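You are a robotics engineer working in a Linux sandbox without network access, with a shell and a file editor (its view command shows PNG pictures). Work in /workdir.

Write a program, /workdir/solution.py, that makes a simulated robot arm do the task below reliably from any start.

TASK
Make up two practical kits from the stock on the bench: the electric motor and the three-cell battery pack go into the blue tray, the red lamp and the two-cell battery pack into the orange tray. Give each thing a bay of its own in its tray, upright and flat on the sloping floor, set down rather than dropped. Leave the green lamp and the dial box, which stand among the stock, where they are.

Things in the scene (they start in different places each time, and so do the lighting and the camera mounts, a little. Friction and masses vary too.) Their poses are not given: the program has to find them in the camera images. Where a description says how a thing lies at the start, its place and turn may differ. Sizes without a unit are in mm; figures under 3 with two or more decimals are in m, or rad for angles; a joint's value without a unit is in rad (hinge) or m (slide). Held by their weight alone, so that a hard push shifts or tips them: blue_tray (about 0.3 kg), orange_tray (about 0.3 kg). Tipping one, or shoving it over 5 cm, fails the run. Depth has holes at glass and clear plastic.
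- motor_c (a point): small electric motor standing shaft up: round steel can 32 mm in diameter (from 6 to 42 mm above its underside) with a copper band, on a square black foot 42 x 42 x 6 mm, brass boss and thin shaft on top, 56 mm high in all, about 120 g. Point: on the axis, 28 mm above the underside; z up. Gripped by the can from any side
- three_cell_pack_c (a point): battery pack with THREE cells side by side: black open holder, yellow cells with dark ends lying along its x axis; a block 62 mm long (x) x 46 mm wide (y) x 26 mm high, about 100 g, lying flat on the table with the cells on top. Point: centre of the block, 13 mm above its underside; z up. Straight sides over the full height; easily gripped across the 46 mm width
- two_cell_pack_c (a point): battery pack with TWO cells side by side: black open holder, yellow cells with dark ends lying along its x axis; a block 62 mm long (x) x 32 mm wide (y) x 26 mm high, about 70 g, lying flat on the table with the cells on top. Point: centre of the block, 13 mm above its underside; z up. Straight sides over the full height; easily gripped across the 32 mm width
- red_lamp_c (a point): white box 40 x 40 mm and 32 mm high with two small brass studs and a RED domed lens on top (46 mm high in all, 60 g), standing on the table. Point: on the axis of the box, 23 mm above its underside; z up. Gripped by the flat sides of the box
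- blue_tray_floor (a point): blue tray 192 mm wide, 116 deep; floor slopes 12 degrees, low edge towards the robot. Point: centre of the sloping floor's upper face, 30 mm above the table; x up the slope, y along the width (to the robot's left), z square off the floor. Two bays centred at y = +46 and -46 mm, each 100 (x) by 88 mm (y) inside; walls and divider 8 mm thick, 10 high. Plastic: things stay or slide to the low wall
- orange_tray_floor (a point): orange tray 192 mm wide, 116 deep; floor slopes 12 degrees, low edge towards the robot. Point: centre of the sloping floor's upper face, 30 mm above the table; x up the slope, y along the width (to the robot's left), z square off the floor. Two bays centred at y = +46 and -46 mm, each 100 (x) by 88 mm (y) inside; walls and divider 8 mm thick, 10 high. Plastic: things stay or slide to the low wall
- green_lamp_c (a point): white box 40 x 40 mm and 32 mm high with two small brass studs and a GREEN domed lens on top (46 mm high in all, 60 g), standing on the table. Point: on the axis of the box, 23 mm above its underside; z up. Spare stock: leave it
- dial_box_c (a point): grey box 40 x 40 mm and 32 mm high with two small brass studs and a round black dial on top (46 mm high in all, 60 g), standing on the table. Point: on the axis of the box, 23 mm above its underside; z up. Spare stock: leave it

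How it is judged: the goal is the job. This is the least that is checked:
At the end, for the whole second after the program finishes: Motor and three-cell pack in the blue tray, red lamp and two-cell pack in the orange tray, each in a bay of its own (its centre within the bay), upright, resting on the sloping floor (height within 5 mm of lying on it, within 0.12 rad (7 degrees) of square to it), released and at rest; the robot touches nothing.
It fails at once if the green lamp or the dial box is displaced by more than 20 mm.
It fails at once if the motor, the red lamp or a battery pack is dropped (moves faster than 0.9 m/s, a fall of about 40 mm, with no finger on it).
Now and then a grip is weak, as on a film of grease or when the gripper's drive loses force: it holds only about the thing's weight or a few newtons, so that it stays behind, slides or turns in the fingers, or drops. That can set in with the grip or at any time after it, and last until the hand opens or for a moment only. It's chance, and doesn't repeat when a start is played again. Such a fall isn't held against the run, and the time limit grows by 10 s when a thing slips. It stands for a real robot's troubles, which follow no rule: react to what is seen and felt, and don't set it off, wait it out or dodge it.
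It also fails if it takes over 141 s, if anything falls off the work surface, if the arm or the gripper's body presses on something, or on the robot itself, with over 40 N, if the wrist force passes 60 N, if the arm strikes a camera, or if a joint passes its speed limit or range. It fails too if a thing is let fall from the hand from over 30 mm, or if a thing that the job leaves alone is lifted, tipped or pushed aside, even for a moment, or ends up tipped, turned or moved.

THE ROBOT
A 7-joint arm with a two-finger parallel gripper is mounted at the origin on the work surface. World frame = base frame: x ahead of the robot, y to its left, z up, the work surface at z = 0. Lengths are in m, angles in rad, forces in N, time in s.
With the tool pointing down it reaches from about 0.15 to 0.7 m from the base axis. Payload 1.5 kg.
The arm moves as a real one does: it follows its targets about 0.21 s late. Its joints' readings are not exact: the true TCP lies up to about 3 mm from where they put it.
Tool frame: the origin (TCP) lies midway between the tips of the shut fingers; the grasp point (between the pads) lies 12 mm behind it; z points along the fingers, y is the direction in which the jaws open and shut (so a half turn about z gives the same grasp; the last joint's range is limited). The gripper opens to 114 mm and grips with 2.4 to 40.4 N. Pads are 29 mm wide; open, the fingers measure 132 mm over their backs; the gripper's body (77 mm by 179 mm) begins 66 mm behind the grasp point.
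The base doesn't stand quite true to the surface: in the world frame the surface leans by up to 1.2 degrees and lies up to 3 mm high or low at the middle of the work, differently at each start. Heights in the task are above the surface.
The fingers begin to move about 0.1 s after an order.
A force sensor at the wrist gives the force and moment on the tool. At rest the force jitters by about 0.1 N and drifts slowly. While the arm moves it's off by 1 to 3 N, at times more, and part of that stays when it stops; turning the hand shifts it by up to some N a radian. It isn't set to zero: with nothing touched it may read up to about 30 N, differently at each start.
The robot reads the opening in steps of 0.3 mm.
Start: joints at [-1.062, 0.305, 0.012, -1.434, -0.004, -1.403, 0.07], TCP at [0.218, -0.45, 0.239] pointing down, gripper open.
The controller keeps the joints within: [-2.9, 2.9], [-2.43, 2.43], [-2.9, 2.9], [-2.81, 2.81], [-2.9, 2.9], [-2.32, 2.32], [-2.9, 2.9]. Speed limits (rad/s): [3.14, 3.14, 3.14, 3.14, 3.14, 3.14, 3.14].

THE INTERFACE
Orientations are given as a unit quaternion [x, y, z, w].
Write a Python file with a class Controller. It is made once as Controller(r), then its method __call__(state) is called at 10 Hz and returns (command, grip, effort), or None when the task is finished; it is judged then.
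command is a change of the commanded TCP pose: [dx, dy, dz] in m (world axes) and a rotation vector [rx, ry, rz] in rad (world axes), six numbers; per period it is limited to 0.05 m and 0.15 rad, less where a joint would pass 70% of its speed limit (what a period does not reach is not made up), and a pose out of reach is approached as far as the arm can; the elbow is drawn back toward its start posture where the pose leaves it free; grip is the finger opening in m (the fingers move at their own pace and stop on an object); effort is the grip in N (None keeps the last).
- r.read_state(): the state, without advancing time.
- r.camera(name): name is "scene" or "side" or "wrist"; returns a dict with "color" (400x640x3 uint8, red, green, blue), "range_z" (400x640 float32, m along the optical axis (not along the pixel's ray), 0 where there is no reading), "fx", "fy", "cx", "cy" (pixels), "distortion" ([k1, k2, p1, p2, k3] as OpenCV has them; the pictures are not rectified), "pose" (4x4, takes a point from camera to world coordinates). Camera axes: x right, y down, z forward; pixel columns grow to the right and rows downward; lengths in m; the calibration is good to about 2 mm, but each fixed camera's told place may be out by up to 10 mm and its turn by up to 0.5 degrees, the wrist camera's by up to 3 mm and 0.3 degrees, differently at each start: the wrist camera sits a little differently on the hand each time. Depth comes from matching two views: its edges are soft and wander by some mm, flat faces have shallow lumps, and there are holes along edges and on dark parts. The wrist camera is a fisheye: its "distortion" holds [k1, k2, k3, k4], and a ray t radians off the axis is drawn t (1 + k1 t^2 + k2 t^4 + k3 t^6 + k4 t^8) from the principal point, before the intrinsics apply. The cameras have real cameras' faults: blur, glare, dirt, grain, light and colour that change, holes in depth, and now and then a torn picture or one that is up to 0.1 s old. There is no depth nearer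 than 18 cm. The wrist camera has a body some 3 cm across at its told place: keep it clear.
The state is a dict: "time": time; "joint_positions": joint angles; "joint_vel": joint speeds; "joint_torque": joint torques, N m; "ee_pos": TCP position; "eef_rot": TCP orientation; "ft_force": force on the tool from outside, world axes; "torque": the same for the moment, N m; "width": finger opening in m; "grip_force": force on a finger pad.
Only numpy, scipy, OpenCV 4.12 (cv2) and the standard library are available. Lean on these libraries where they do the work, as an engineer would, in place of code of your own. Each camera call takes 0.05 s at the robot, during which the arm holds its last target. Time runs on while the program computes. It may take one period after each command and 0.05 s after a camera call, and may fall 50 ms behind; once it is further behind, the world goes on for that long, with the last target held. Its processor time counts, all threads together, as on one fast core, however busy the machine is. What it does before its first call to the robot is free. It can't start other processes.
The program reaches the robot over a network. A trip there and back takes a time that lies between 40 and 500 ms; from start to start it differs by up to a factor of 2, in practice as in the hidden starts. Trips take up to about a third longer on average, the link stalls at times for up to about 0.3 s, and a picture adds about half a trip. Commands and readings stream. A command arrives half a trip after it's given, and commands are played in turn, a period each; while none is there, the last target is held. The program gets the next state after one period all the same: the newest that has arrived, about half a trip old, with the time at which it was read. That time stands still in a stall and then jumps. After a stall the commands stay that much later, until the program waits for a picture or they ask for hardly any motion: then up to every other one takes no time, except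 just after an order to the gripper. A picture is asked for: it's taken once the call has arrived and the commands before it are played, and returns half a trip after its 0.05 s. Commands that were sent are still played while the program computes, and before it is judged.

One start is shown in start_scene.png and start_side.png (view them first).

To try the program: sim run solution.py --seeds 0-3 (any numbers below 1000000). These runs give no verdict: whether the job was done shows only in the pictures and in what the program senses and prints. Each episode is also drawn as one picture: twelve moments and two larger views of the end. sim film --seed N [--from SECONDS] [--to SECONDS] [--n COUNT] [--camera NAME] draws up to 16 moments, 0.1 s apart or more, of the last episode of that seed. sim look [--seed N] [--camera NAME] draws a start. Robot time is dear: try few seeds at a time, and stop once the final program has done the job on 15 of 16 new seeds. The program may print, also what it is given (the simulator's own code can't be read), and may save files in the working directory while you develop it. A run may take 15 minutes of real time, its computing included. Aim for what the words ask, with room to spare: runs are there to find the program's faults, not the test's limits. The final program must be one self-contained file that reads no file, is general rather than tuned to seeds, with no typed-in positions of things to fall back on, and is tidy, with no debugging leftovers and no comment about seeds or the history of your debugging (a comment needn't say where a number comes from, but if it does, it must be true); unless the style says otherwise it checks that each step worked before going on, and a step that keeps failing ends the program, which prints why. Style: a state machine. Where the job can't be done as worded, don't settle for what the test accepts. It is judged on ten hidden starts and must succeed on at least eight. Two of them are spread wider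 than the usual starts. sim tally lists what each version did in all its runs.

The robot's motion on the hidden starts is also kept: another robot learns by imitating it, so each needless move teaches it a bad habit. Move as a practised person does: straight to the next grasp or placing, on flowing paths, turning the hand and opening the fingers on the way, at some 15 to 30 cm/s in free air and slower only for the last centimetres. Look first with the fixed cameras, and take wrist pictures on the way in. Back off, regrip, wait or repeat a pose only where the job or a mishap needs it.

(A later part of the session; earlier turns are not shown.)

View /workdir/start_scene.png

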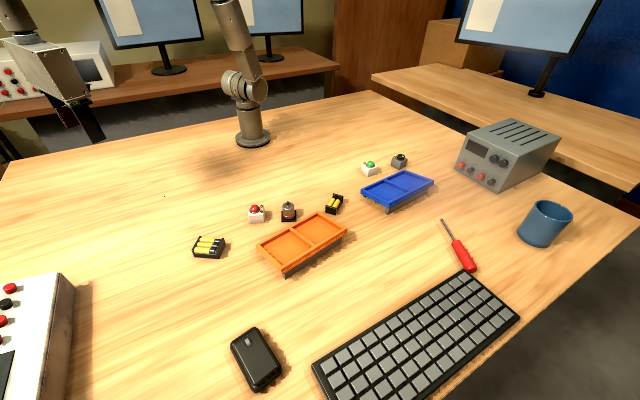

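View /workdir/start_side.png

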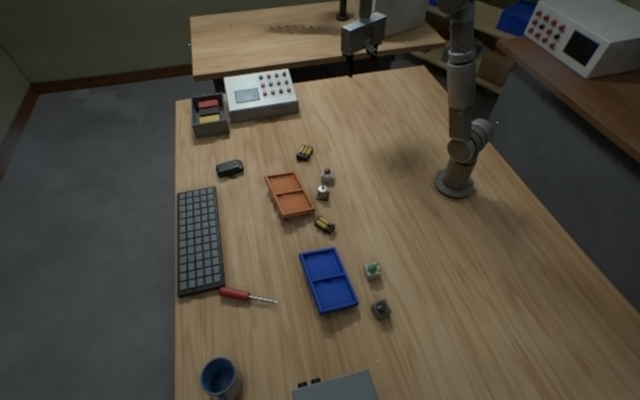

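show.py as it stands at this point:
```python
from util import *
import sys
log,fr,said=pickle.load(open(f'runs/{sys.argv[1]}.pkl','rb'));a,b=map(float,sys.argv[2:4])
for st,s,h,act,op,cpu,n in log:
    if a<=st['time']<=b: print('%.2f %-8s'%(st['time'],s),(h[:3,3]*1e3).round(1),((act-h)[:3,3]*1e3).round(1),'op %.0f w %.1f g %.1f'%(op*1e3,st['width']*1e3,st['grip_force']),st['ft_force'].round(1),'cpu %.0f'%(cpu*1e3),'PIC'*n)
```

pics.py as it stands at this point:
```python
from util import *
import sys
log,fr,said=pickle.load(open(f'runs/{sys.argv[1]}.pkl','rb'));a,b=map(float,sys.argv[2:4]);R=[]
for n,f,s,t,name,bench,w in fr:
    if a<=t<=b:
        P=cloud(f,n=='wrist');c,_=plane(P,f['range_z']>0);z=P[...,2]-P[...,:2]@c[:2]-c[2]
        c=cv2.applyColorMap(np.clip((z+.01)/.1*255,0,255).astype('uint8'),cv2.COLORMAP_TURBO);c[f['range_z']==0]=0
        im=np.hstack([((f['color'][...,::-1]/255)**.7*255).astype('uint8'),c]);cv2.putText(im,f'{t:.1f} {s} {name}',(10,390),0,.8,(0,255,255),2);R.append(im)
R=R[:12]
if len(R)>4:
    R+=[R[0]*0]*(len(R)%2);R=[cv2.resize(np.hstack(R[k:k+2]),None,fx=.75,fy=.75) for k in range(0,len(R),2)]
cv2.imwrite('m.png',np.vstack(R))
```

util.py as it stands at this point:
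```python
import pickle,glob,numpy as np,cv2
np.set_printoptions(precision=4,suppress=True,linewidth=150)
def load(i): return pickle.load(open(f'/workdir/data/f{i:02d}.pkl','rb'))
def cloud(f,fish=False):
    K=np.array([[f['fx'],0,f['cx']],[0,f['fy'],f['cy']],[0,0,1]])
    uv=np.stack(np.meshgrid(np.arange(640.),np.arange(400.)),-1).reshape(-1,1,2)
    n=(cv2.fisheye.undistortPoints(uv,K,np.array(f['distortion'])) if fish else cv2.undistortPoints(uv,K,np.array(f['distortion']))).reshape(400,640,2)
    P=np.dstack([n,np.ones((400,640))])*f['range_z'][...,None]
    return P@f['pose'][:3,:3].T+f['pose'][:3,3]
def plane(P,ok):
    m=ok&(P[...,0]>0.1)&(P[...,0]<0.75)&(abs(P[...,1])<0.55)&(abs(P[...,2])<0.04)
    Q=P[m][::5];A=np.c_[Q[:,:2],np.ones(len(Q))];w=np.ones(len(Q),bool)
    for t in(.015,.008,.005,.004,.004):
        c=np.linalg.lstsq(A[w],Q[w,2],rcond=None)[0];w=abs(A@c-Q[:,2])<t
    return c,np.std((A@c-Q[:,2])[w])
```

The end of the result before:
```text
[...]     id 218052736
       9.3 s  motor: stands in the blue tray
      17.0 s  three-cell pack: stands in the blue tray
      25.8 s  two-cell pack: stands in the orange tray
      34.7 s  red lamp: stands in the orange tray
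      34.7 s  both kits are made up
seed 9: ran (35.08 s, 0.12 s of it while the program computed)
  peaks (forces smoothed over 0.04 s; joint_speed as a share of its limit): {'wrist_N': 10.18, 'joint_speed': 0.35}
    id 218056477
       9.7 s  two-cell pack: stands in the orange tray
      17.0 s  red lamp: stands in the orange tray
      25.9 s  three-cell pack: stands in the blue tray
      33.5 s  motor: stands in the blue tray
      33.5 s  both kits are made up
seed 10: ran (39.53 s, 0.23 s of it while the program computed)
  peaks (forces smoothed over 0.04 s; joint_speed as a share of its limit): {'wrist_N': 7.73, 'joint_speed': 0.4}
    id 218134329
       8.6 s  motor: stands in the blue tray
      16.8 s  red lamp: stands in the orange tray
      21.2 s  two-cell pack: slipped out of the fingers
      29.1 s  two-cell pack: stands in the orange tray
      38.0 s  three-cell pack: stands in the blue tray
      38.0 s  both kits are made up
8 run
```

```bash
cd /workdir; python3 show.py 218134329 19.3 23.5; python3 show.py 217966262 23 29;python3 pics.py 217966262 21 38
```

View /workdir/m.png

```text
19.33 GRASP    [382.  270.6  59.4] [-8.9 13.4 59.7] op 56 w 55.9 g 0.0 [ 3.9 23.8 14.7] cpu 0 
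19.43 GRASP    [382.8 269.5  39.7] [-7.5 12.  72.2] op 56 w 55.9 g 0.0 [ 4.2 24.  15.4] cpu 1 
19.53 GRASP    [382.9 269.3  25.4] [-5.5  9.1 73.9] op 56 w 55.9 g 0.0 [ 3.3 23.8 15. ] cpu 0 
19.63 GRASP    [382.9 269.3  16.4] [-2.9  6.  65.7] op 56 w 55.9 g 0.0 [ 3.7 23.8 14.7] cpu 0 
19.73 GRASP    [382.9 269.3  10.7] [-0.9  3.1 52. ] op 56 w 55.9 g 0.0 [ 5.  25.  13.8] cpu 0 
19.83 GRASP    [382.9 269.3   8. ] [-0.   1.3 36.9] op 56 w 55.9 g 0.0 [ 4.4 24.2 15. ] cpu 0 
19.93 GRASP    [382.9 269.3   8. ] [ 0.3  0.5 22.8] op 0 w 55.9 g 0.0 [ 4.4 23.3 13.8] cpu 0 
20.03 GRASP    [382.9 269.3   8. ] [ 0.4  0.3 12.6] op 0 w 55.9 g 0.0 [ 4.  23.2 13.8] cpu 0 
20.13 GRASP    [382.9 269.3   8. ] [0.3 0.2 5.9] op 0 w 55.9 g 0.0 [ 4.2 23.9 13.4] cpu 0 
20.23 GRASP    [382.9 269.3   8. ] [0.3 0.2 2.2] op 0 w 49.7 g 0.0 [ 3.9 23.8 14.1] cpu 0 
20.33 GRASP    [382.9 269.3   8. ] [0.3 0.2 0.7] op 0 w 39.2 g 0.0 [ 4.3 23.8 14. ] cpu 0 
20.43 CARRY    [382.9 269.3  10.9] [ 0.1  0.2 -2.7] op 0 w 31.9 g 16.0 [ 3.9 23.9 16.4] cpu 5 
20.53 CARRY    [382.9 269.3  19.3] [  0.1   0.2 -11.2] op 0 w 31.9 g 16.0 [ 3.9 23.9 18.8] cpu 0 
20.63 CARRY    [383.  269.4  33.5] [  0.1   0.2 -26. ] op 0 w 31.9 g 3.1 [ 4.3 23.7 14. ] cpu 0 
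20.73 CARRY    [385.6 269.5  53. ] [ -2.5   0.  -45.7] op 0 w 31.9 g 2.0 [ 4.2 23.7 14. ] cpu 0 
20.83 CARRY    [396.7 270.3  75.5] [-15.5  -2.  -66.6] op 0 w 31.9 g 2.0 [ 4.1 23.6 12.7] cpu 0 
20.93 CARRY    [416.3 271.6  90.9] [-35.2  -3.7 -73.6] op 0 w 31.9 g 2.0 [ 4.5 24.  13.2] cpu 1 
21.03 SLIP     [416.3 271.6  90.9] [-34.6  -3.9 -59.2] op 0 w 20.7 g 0.0 [ 3.8 24.  14.1] cpu 0 
21.13 SLIP     [416.3 271.6  90.9] [-29.9  -2.1 -41.4] op 0 w 3.3 g 0.0 [ 3.3 24.1 14.6] cpu 0 
21.23 RECOVER  [416.3 271.6  90.9] [-18.3  -1.1 -23.4] op 56 w 0.3 g 0.0 [ 3.4 23.8 14.9] cpu 1 
21.33 RECOVER  [416.3 271.6  90.9] [ -6.3  -0.5 -11.4] op 56 w 0.3 g 0.0 [ 4.9 23.6 15.6] cpu 0 
21.43 RECOVER  [416.3 271.6  90.9] [-2.1 -2.1 -6. ] op 56 w 0.3 g 0.0 [ 4.8 23.6 13.9] cpu 0 
21.53 RECOVER  [416.3 271.6  90.9] [-1.2 -0.9 -3.5] op 56 w 6.6 g 0.0 [ 4.6 23.8 13.7] cpu 0 
21.63 RECOVER  [416.3 271.6  90.9] [-1.8  1.4 -2.2] op 56 w 17.4 g 0.0 [ 3.3 24.3 13.9] cpu 1 
21.73 RECOVER  [416.3 271.6  90.9] [-0.7  0.5 -1.5] op 56 w 28.6 g 0.0 [ 4.5 23.5 13.7] cpu 0 
21.83 APPROACH [414.4 272.1  92.2] [ 1.3  0.1 -2.4] op 56 w 39.8 g 0.0 [ 4.3 23.5 13.8] cpu 4 
21.93 APPROACH [408.9 273.7  96.2] [ 7.1 -1.6 -6.1] op 56 w 51.0 g 0.0 [ 4.1 23.4 14.1] cpu 0 
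22.03 APPROACH [399.5 276.3 102.7] [ 16.6  -4.6 -12.5] op 56 w 55.3 g 0.0 [ 4.2 23.6 13.9] cpu 0 
22.13 APPROACH [387.5 279.7 111.2] [ 28.2  -7.9 -20.4] op 56 w 55.9 g 0.0 [ 4.4 23.3 13.7] cpu 0 
22.23 APPROACH [378.1 282.3 117.8] [ 36.   -9.1 -24.3] op 56 w 55.9 g 0.0 [ 4.4 23.7 13.4] cpu 0 
22.33 APPROACH [372.6 283.9 121.7] [ 37.1  -8.5 -23.6] op 56 w 55.9 g 0.0 [ 4.7 23.6 14.7] cpu 0 
22.43 APPROACH [370.7 284.4 123. ] [ 29.8  -7.3 -19.2] op 56 w 55.9 g 0.0 [ 4.6 23.6 13.7] cpu 0 
22.53 GRASP    [371.3 283.5 120.6] [ 18.6  -3.2 -10.2] op 56 w 55.9 g 0.0 [ 4.5 23.7 13.7] cpu 561 PIC
22.98 GRASP    [373.3 280.7 113.2] [-2.2  3.6  8.8] op 56 w 55.9 g 0.0 [ 4.2 23.8 14.2] cpu 2 
23.07 GRASP    [376.  276.7 100.8] [-5.1  7.5 21.3] op 56 w 55.9 g 0.0 [ 4.3 23.8 14.3] cpu 0 
23.18 GRASP    [378.6 273.   82.8] [-7.7 10.9 38.8] op 56 w 55.9 g 0.0 [ 4.1 23.6 14.2] cpu 2 
23.27 GRASP    [380.4 270.4  59.9] [-8.6 13.  60. ] op 56 w 55.9 g 0.0 [ 4.1 23.6 15.1] cpu 0 
23.38 GRASP    [381.1 269.4  40. ] [-7.5 12.3 72.7] op 56 w 55.9 g 0.0 [ 3.5 24.  14.6] cpu 0 
23.48 GRASP    [381.2 269.2  25.5] [-5.2  9.  74.4] op 56 w 55.9 g 0.0 [ 3.7 23.5 14.9] cpu 0 
23.07 GRASP    [524.1 -30.8  25.7] [ -6.9 -16.8  81.1] op 64 w 64.2 g 0.0 [ 4.5 -0.8  0.3] cpu 0 
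23.18 GRASP    [524.1 -30.8  16.5] [ -3.8 -10.3  72.8] op 64 w 64.2 g 0.0 [ 4.6 -1.6  1.2] cpu 0 
23.27 GRASP    [524.1 -30.8  10.8] [-1.5 -4.4 60.8] op 64 w 64.2 g 0.0 [ 4.7 -0.2  0.3] cpu 0 
23.38 GRASP    [524.1 -30.8   8. ] [ 0.6 -2.1 42.9] op 64 w 64.2 g 0.0 [ 5.8 -1.3  0.3] cpu 2 
23.48 GRASP    [524.1 -30.8   8. ] [ 1.5 -0.9 27.1] op 0 w 64.2 g 0.0 [ 5.1 -0.8 -0.1] cpu 0 
23.57 GRASP    [524.1 -30.8   8. ] [ 1.3 -0.4 16.2] op 0 w 64.2 g 0.0 [ 5.1 -0.5 -0.3] cpu 0 
23.68 GRASP    [524.1 -30.8   8. ] [0.8 0.5 7.4] op 0 w 64.2 g 0.0 [ 4.3 -0.8  0.1] cpu 0 
23.77 GRASP    [524.1 -30.8   8. ] [0.5 0.7 2.8] op 0 w 60.9 g 0.0 [ 4.7 -0.9  0.2] cpu 0 
23.87 GRASP    [524.1 -30.8   8. ] [0.4 0.5 0.9] op 0 w 51.7 g 0.0 [ 4.8 -0.6  0.4] cpu 0 
23.97 GRASP    [524.1 -30.8   8. ] [ 0.3  0.2 -0. ] op 0 w 40.8 g 0.0 [ 4.7 -0.8  0.4] cpu 0 
24.07 CARRY    [524.1 -30.8  10.8] [ 0.3  0.2 -2.9] op 0 w 39.8 g 16.0 [ 4.5 -0.3  2. ] cpu 5 
24.17 CARRY    [524.1 -30.8  19.1] [  0.3   0.1 -11.2] op 0 w 39.8 g 16.0 [ 4.5 -0.3  2.7] cpu 0 
24.27 CARRY    [524.2 -30.9  33. ] [  0.3   0.2 -25.1] op 0 w 39.8 g 16.0 [4.3 0.2 4. ] cpu 0 
24.37 CARRY    [525.5 -33.1  52.3] [ -1.1   2.4 -44.4] op 0 w 39.8 g 16.0 [4.3 0.4 4.6] cpu 0 
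24.47 CARRY    [531.2 -42.6  74.3] [ -7.   11.7 -66.4] op 0 w 39.8 g 16.0 [ 6.  -0.4  1.1] cpu 0 
24.57 CARRY    [541.2 -59.5  89.6] [-23.9  27.5 -78.2] op 0 w 39.8 g 16.0 [ 2.8 -0.8 -0.6] cpu 0 
24.67 CARRY    [551.8 -77.2  97.4] [-32.4  44.5 -74.3] op 0 w 39.8 g 16.0 [ 5.3 -1.4 -0.7] cpu 1 
24.77 CARRY    [561.9 -94.3 100.9] [-37.9  60.1 -59.4] op 0 w 39.8 g 16.0 [ 5.  -0.6 -0.5] cpu 0 
24.88 CARRY    [ 571.5 -110.3  102.2] [-43.2  69.  -42.3] op 0 w 39.8 g 16.0 [ 4.6 -0.4  0.3] cpu 0 
24.97 CARRY    [ 580.7 -125.8  102.5] [-45.1  74.1 -28.2] op 0 w 39.8 g 16.0 [4.3 0.7 0.3] cpu 0 
25.07 CARRY    [ 589.7 -140.9  102.5] [-44.7  73.9 -15.8] op 0 w 39.8 g 16.0 [ 5.  -0.3 -0.3] cpu 0 
25.17 CARRY    [ 598.7 -156.   102.5] [-43.6  72.4  -6.8] op 0 w 39.8 g 16.0 [ 5.6 -0.  -0.4] cpu 0 
25.27 CARRY    [ 607.9 -171.5  102.5] [-43.6  71.8  -2.9] op 0 w 39.8 g 16.0 [ 5.5 -0.7 -0.6] cpu 0 
25.37 CARRY    [ 617.4 -187.5  102.5] [-44.5  72.3  -1.3] op 0 w 39.8 g 16.0 [ 5.  -0.4  0.3] cpu 0 
25.47 CARRY    [ 627.6 -204.6  102.5] [-45.6  74.2  -0.6] op 0 w 39.8 g 16.0 [ 5.  -0.1  0.6] cpu 2 
25.57 CARRY    [ 638.  -222.   102.5] [-46.1  75.2  -0.4] op 0 w 39.8 g 16.0 [ 4.7 -0.2  0.4] cpu 0 
25.68 CARRY    [ 646.9 -237.   102.5] [-45.8  74.9  -0.3] op 0 w 39.8 g 16.0 [ 5.2 -0.9  0.4] cpu 0 
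25.77 CARRY    [ 653.7 -248.4  102.5] [-43.1  70.6  -0.3] op 0 w 39.8 g 16.0 [4.4 0.1 0.3] cpu 0 
25.87 CARRY    [ 657.9 -255.5  102.5] [-37.8  62.3  -0.2] op 0 w 39.8 g 16.0 [ 4.8 -0.5 -0.6] cpu 0 
25.97 CARRY    [ 659.4 -258.   102.5] [-29.7  47.1  -0.1] op 0 w 39.8 g 16.0 [ 5.6 -0.4 -1.7] cpu 0 
26.07 SET_DOWN [ 660.  -257.9   99.5] [-22.   29.6   2.9] op 0 w 39.8 g 16.0 [ 4.8  0.4 -1.4] cpu 65 PIC
26.44 SET_DOWN [ 661.8 -257.6   91.1] [-5.6 -0.1 10.8] op 0 w 39.8 g 16.0 [ 5.3  0.1 -0.7] cpu 1 
26.54 SET_DOWN [ 664.7 -257.2   77.1] [-6.9 -0.6 24.6] op 0 w 39.8 g 16.0 [ 5.1  0.1 -0.5] cpu 0 
26.64 SET_DOWN [ 668.3 -256.7   60.1] [-9.3  0.1 41. ] op 0 w 39.8 g 16.0 [ 5.1 -0.1 -0.4] cpu 0 
26.73 SET_DOWN [ 670.8 -256.3   48.2] [-9.5  1.7 50.8] op 0 w 39.8 g 16.0 [ 5.4  0.5 -0.1] cpu 1 
26.83 SET_DOWN [ 672.1 -256.1   41.9] [-8.1 -0.5 52.2] op 0 w 39.8 g 16.0 [5.6 0.  0.6] cpu 0 
26.94 SET_DOWN [ 672.7 -256.    39. ] [-6.6 -1.5 42.9] op 0 w 39.8 g 16.0 [ 5.5  0.3 -0.5] cpu 0 
27.04 SET_DOWN [ 673.4 -255.9   36.1] [-5.6 -1.2 30.9] op 0 w 39.8 g 16.0 [ 5.4 -0.6 -0.7] cpu 0 
27.14 SET_DOWN [ 673.8 -255.9   34. ] [-4.3 -0.9 20.4] op 0 w 39.8 g 16.0 [ 4.9  0.  -1.3] cpu 0 
27.23 SET_DOWN [ 673.8 -255.9   34. ] [-3.  -0.8 12.5] op 0 w 39.8 g 16.0 [ 5.2  0.3 -1.2] cpu 0 
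27.34 SET_DOWN [ 673.8 -255.9   34. ] [-1.8 -0.9  7. ] op 0 w 39.8 g 16.0 [ 5.   0.1 -0.6] cpu 0 
27.44 SET_DOWN [ 673.8 -255.9   34. ] [-1.  -0.9  3.5] op 0 w 39.8 g 16.0 [ 5.3 -0.1 -0.8] cpu 0 
27.53 SET_DOWN [ 673.3 -255.9   36.6] [ 0.1 -0.9 -0. ] op 0 w 39.8 g 16.0 [3.1 0.8 4.6] cpu 1 
27.63 RELEASE  [ 673.3 -255.9   36.6] [ 0.5 -1.1 -0.1] op 52 w 39.8 g 16.0 [2.2 1.2 7.3] cpu 0 
27.74 RELEASE  [ 673.3 -255.9   36.6] [ 0.8 -1.3 -0.1] op 52 w 39.8 g 16.0 [1.1 1.7 9.8] cpu 0 
27.84 RELEASE  [ 673.3 -255.9   36.6] [ 0.8 -1.3 -0.2] op 52 w 39.8 g 16.0 [-0.   2.3 12.4] cpu 0 
27.93 RELEASE  [ 672.6 -256.    39.5] [ 3.1 -1.8 -5. ] op 52 w 42.4 g 0.0 [ 7.8 -0.7 -2.4] cpu 3 
28.04 RELEASE  [ 670.8 -256.3   48.1] [  3.1  -0.5 -14.8] op 52 w 50.3 g 0.0 [ 6.6 -0.5 -1. ] cpu 0 
28.14 RELEASE  [ 667.8 -256.7   62.3] [  4.9   0.3 -29.6] op 52 w 51.7 g 0.0 [ 6.6 -0.6 -0.9] cpu 0 
28.24 RELEASE  [ 662.8 -257.5   82.2] [  9.3   1.3 -49.7] op 52 w 51.7 g 0.0 [ 4.8 -0.1 -0.5] cpu 2 
28.33 RELEASE  [ 654.9 -258.6  105.7] [ 16.6   2.5 -70.7] op 52 w 51.7 g 0.0 [5.1 0.3 0.1] cpu 0 
28.43 RELEASE  [ 646.1 -259.9  124.2] [ 24.    3.5 -81.6] op 52 w 51.7 g 0.0 [ 5.7  0.1 -0.1] cpu 1 
28.53 RELEASE  [ 637.9 -261.1  136.2] [ 29.2   4.6 -81.6] op 52 w 51.7 g 0.0 [ 5.2  0.1 -0.7] cpu 2 
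28.63 RELEASE  [ 632.2 -261.9  142.8] [ 30.    5.1 -71.6] op 52 w 51.7 g 0.0 [ 4.9  0.  -1.2] cpu 0 
28.74 RELEASE  [ 630.2 -262.2  144.9] [ 25.8   3.9 -51.4] op 52 w 51.7 g 0.0 [5.4 0.  0.2] cpu 0 
28.83 LOCATE   [ 630.3 -262.2  145. ] [ 20.1   2.  -33. ] op 52 w 51.7 g 0.0 [ 4.4 -0.1 -0. ] cpu 757 PICPIC
```

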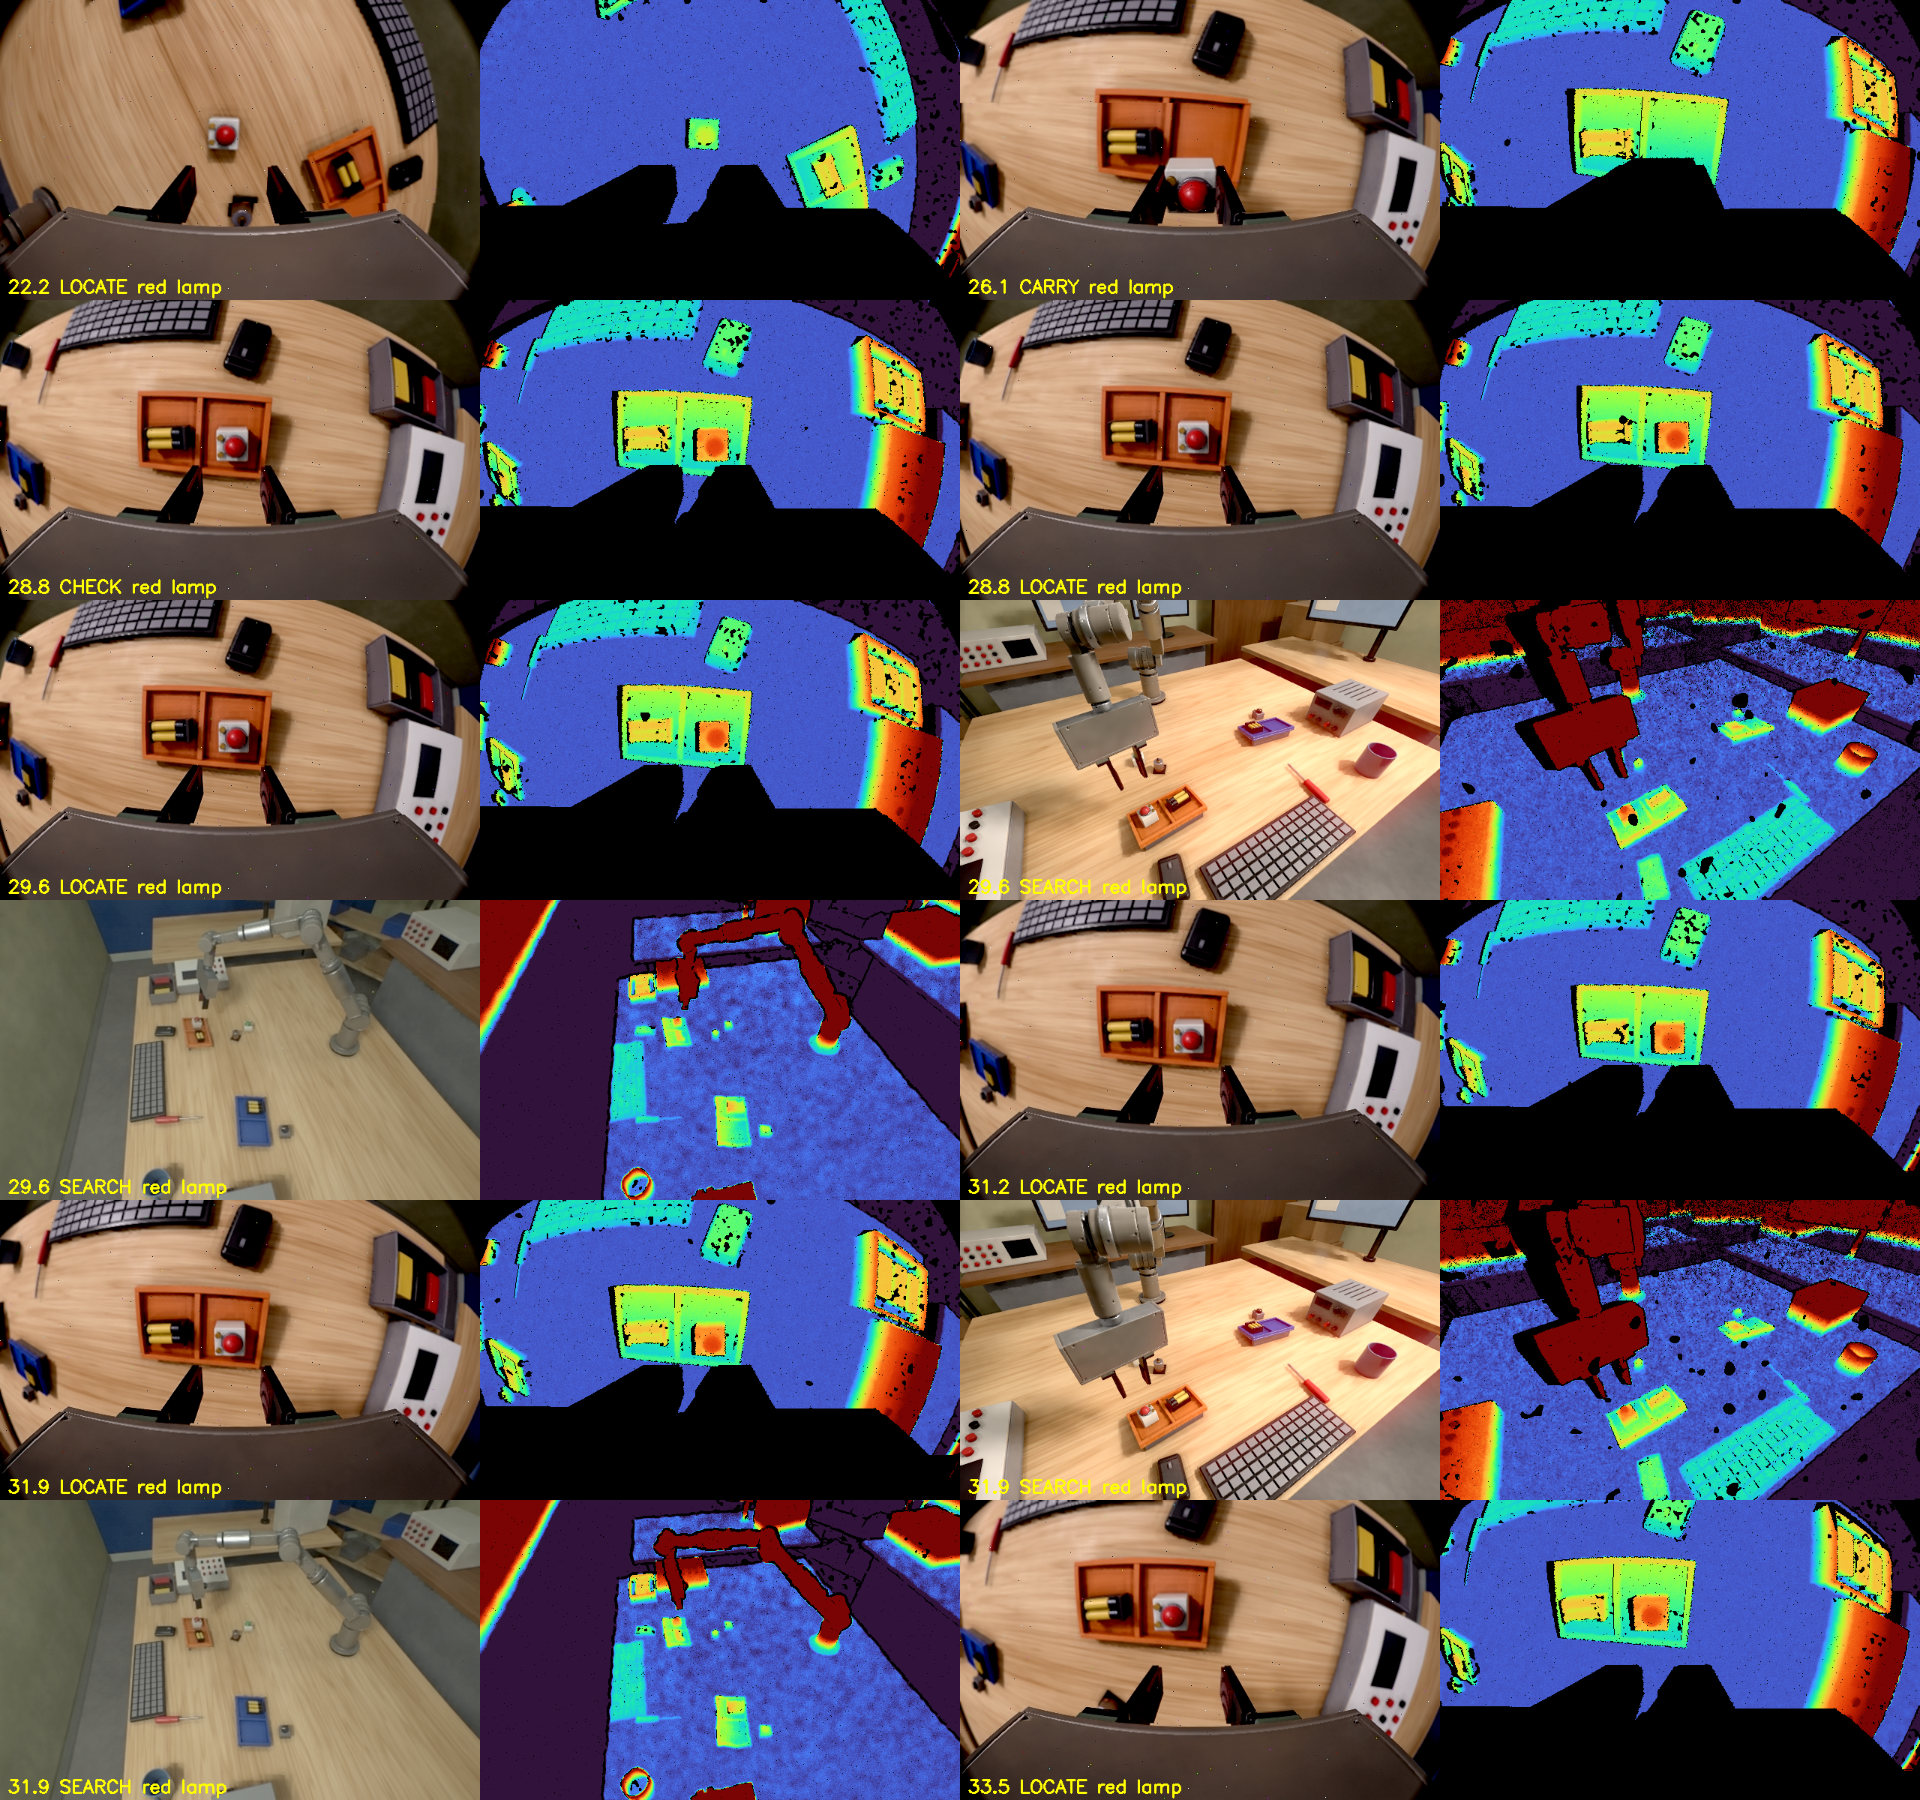

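```bash
cd /workdir; cat > replay.py <<'E'
from util import *
import sys,time
exec(open('solution.py').read())
def world(w):
    W=World();W.correction=np.zeros(3)
    for n,T in w.items():
        t=(Tray(n,TRAY,T) if 'tray' in n else Thing(n,STOCK[n],T));(W.trays if 'tray' in n else W.stock)[n]=t
    return W
if __name__=='__main__':
  rows={}
  for fn in sorted(glob.glob('runs/*'+(sys.argv[1] if len(sys.argv)>1 else '')+'*')):
    log,fr,said=pickle.load(open(fn,'rb'))
    for n,f,s,t,name,bench,w in fr:
        if n!='wrist':continue
        W=world(w);c=Cloud(n,f);th=W.stock[name];tray=W.trays[KITS[name]]
        if s=='CARRY':
            m,T=fit_tray(c,tray.T,[x for x in W.things(tray) if x is not th]);rows.setdefault((s,'tray'),[]).append((m,1e3*apart(T[:3,3],tray.centre),1e3*(T[2,3]-.03),0,0,fn[5:14],t));continue
        if s=='CHECK': W.measure_tray(c,tray,but=None);th.measured=True
        p,tr=W.patch(c,th,th.centre)
        if p.count<20: print('few',fn,t);continue
        m,T=p.fit_upright(th.shape,tr)
        alt=p.refine(PACK2 if th.shape is PACK3 else PACK3,T,[0,1,5])[0]-m if th.shape in PACKS else p.lens_redness(T)
        rows.setdefault((s,name),[]).append((m,1e3*apart(T[:3,3],th.centre),1e3*(local(tr.T,T[:3,3])[2]-th.shape.size[2]/2) if tr else 0,p.count,alt,fn[5:14],t))
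  for k in sorted(rows):
    a=np.array([r[:5] for r in rows[k]]);print(k,len(a),'misfit/dxy/dz/count/alt\n  min',a.min(0).round(2),'\n  med',np.median(a,0).round(2),'\n  max',a.max(0).round(2),[(round(float(r[0]),2),r[5],r[6]) for r in rows[k] if r[0]>.65])
E
export OMP_NUM_THREADS=1 OPENBLAS_NUM_THREADS=1; python3 replay.py
python3 - <<'E'
from replay import *
log,fr,said=pickle.load(open('runs/217966262.pkl','rb'))
n,f,s,t,name,bench,w=[x for x in fr if x[2]=='CHECK'][2]
W=world(w);c=Cloud(n,f);th=W.stock[name];tray=W.trays[KITS[name]];print(W.measure_tray(c,tray))
p,tr=W.patch(c,th,th.centre);m,T=p.fit_upright(th.shape,tr);print(m,np.linalg.inv(tr.T)@T,np.linalg.inv(tr.T)@th.T)
r=p.residuals(th.shape,T)[0];im=np.zeros((600,1200,3),'uint8')
for k,(q,d) in enumerate(zip(local(T,p.points),r)):
    col=(0,0,255) if abs(d)>2 else (255,255,255)
    if k>=len(p.solid): col=(255,0,0) if abs(d)>1 else (60,60,60)
    cv2.circle(im,(int(300+q[0]*5000),int(300+q[1]*5000)),2,col,-1);cv2.circle(im,(int(900+q[0]*5000),int(300-q[2]*5000)),2,col,-1)
cv2.imwrite('m.png',im)
E
```

View /workdir/m.png

```text
('CARRY', 'tray') 46 misfit/dxy/dz/count/alt
  min [ 0.15  0.11 -1.43  0.    0.  ] 
  med [ 0.18  3.8  -0.04  0.    0.  ] 
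  max [ 1.93 62.22  2.99  0.    0.  ] [(1.04, '217965810', 31.7833), (0.72, '217966262', 17.5583), (0.95, '217966262', 26.0667), (1.03, '217966262', 40.8583), (1.93, '218134329', 5.8667), (1.54, '218134329', 35.1167)]
('CHECK', 'motor') 9 misfit/dxy/dz/count/alt
  min [  0.18   0.57  -0.22 189.    -0.03] 
  med [  0.22   1.69  -0.01 266.     0.09] 
  max [  0.27   1.82   0.45 294.     0.3 ] []
('CHECK', 'red lamp') 11 misfit/dxy/dz/count/alt
  min [  0.25   0.72   0.25 355.     0.87] 
  med [  0.34   3.47   0.6  394.     1.7 ] 
  max [  0.45   7.85   2.87 446.     2.54] []
('CHECK', 'three-cell pack') 10 misfit/dxy/dz/count/alt
  min [  0.16   0.62  -0.05 585.     0.79] 
  med [  0.41   1.83   0.06 643.     0.91] 
  max [  0.45   3.21   0.67 666.     0.94] []
('CHECK', 'two-cell pack') 10 misfit/dxy/dz/count/alt
  min [  0.13   1.34  -0.26 387.     0.21] 
  med [  0.17   2.03  -0.05 417.     0.25] 
  max [  0.41   2.62   0.24 450.     0.88] []
('LOCATE', 'motor') 10 misfit/dxy/dz/count/alt
  min [  0.17   2.01   0.   155.    -0.03] 
  med [  0.19   4.91   0.   177.     0.04] 
  max [  0.21   8.36   0.   184.     0.25] []
('LOCATE', 'red lamp') 23 misfit/dxy/dz/count/alt
  min [  0.26   1.64  -9.05 195.     0.  ] 
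  med [  0.37   6.63   0.   343.     1.8 ] 
  max [  5.33  46.93   3.41 393.     2.55] [(5.31, '217966262', 33.5167), (5.3, '217966262', 34.025), (2.59, '217966262', 35.8583), (2.62, '217966262', 36.5583), (5.33, '217966262', 46.8667), (5.3, '217966262', 47.4167)]
('LOCATE', 'three-cell pack') 10 misfit/dxy/dz/count/alt
  min [  0.16   2.4    0.   518.     0.9 ] 
  med [  0.2    4.62   0.   564.     1.02] 
  max [  0.23   8.3    0.   624.     1.18] []
('LOCATE', 'two-cell pack') 11 misfit/dxy/dz/count/alt
  min [  0.16   1.45   0.   340.     0.16] 
  med [  0.19   5.38   0.   377.     0.21] 
  max [  0.2    9.33   0.   421.     0.82] []
False
0.32291286238617267 [[-0.9992  0.0393  0.0002 -0.0165]
 [-0.0393 -0.9992 -0.0083 -0.0512]
 [-0.0002 -0.0083  1.      0.0259]
 [ 0.      0.      0.      1.    ]] [[-0.     1.     0.    -0.021]
 [-1.    -0.     0.    -0.046]
 [-0.     0.     1.     0.023]
 [ 0.     0.     0.     1.   ]]
```

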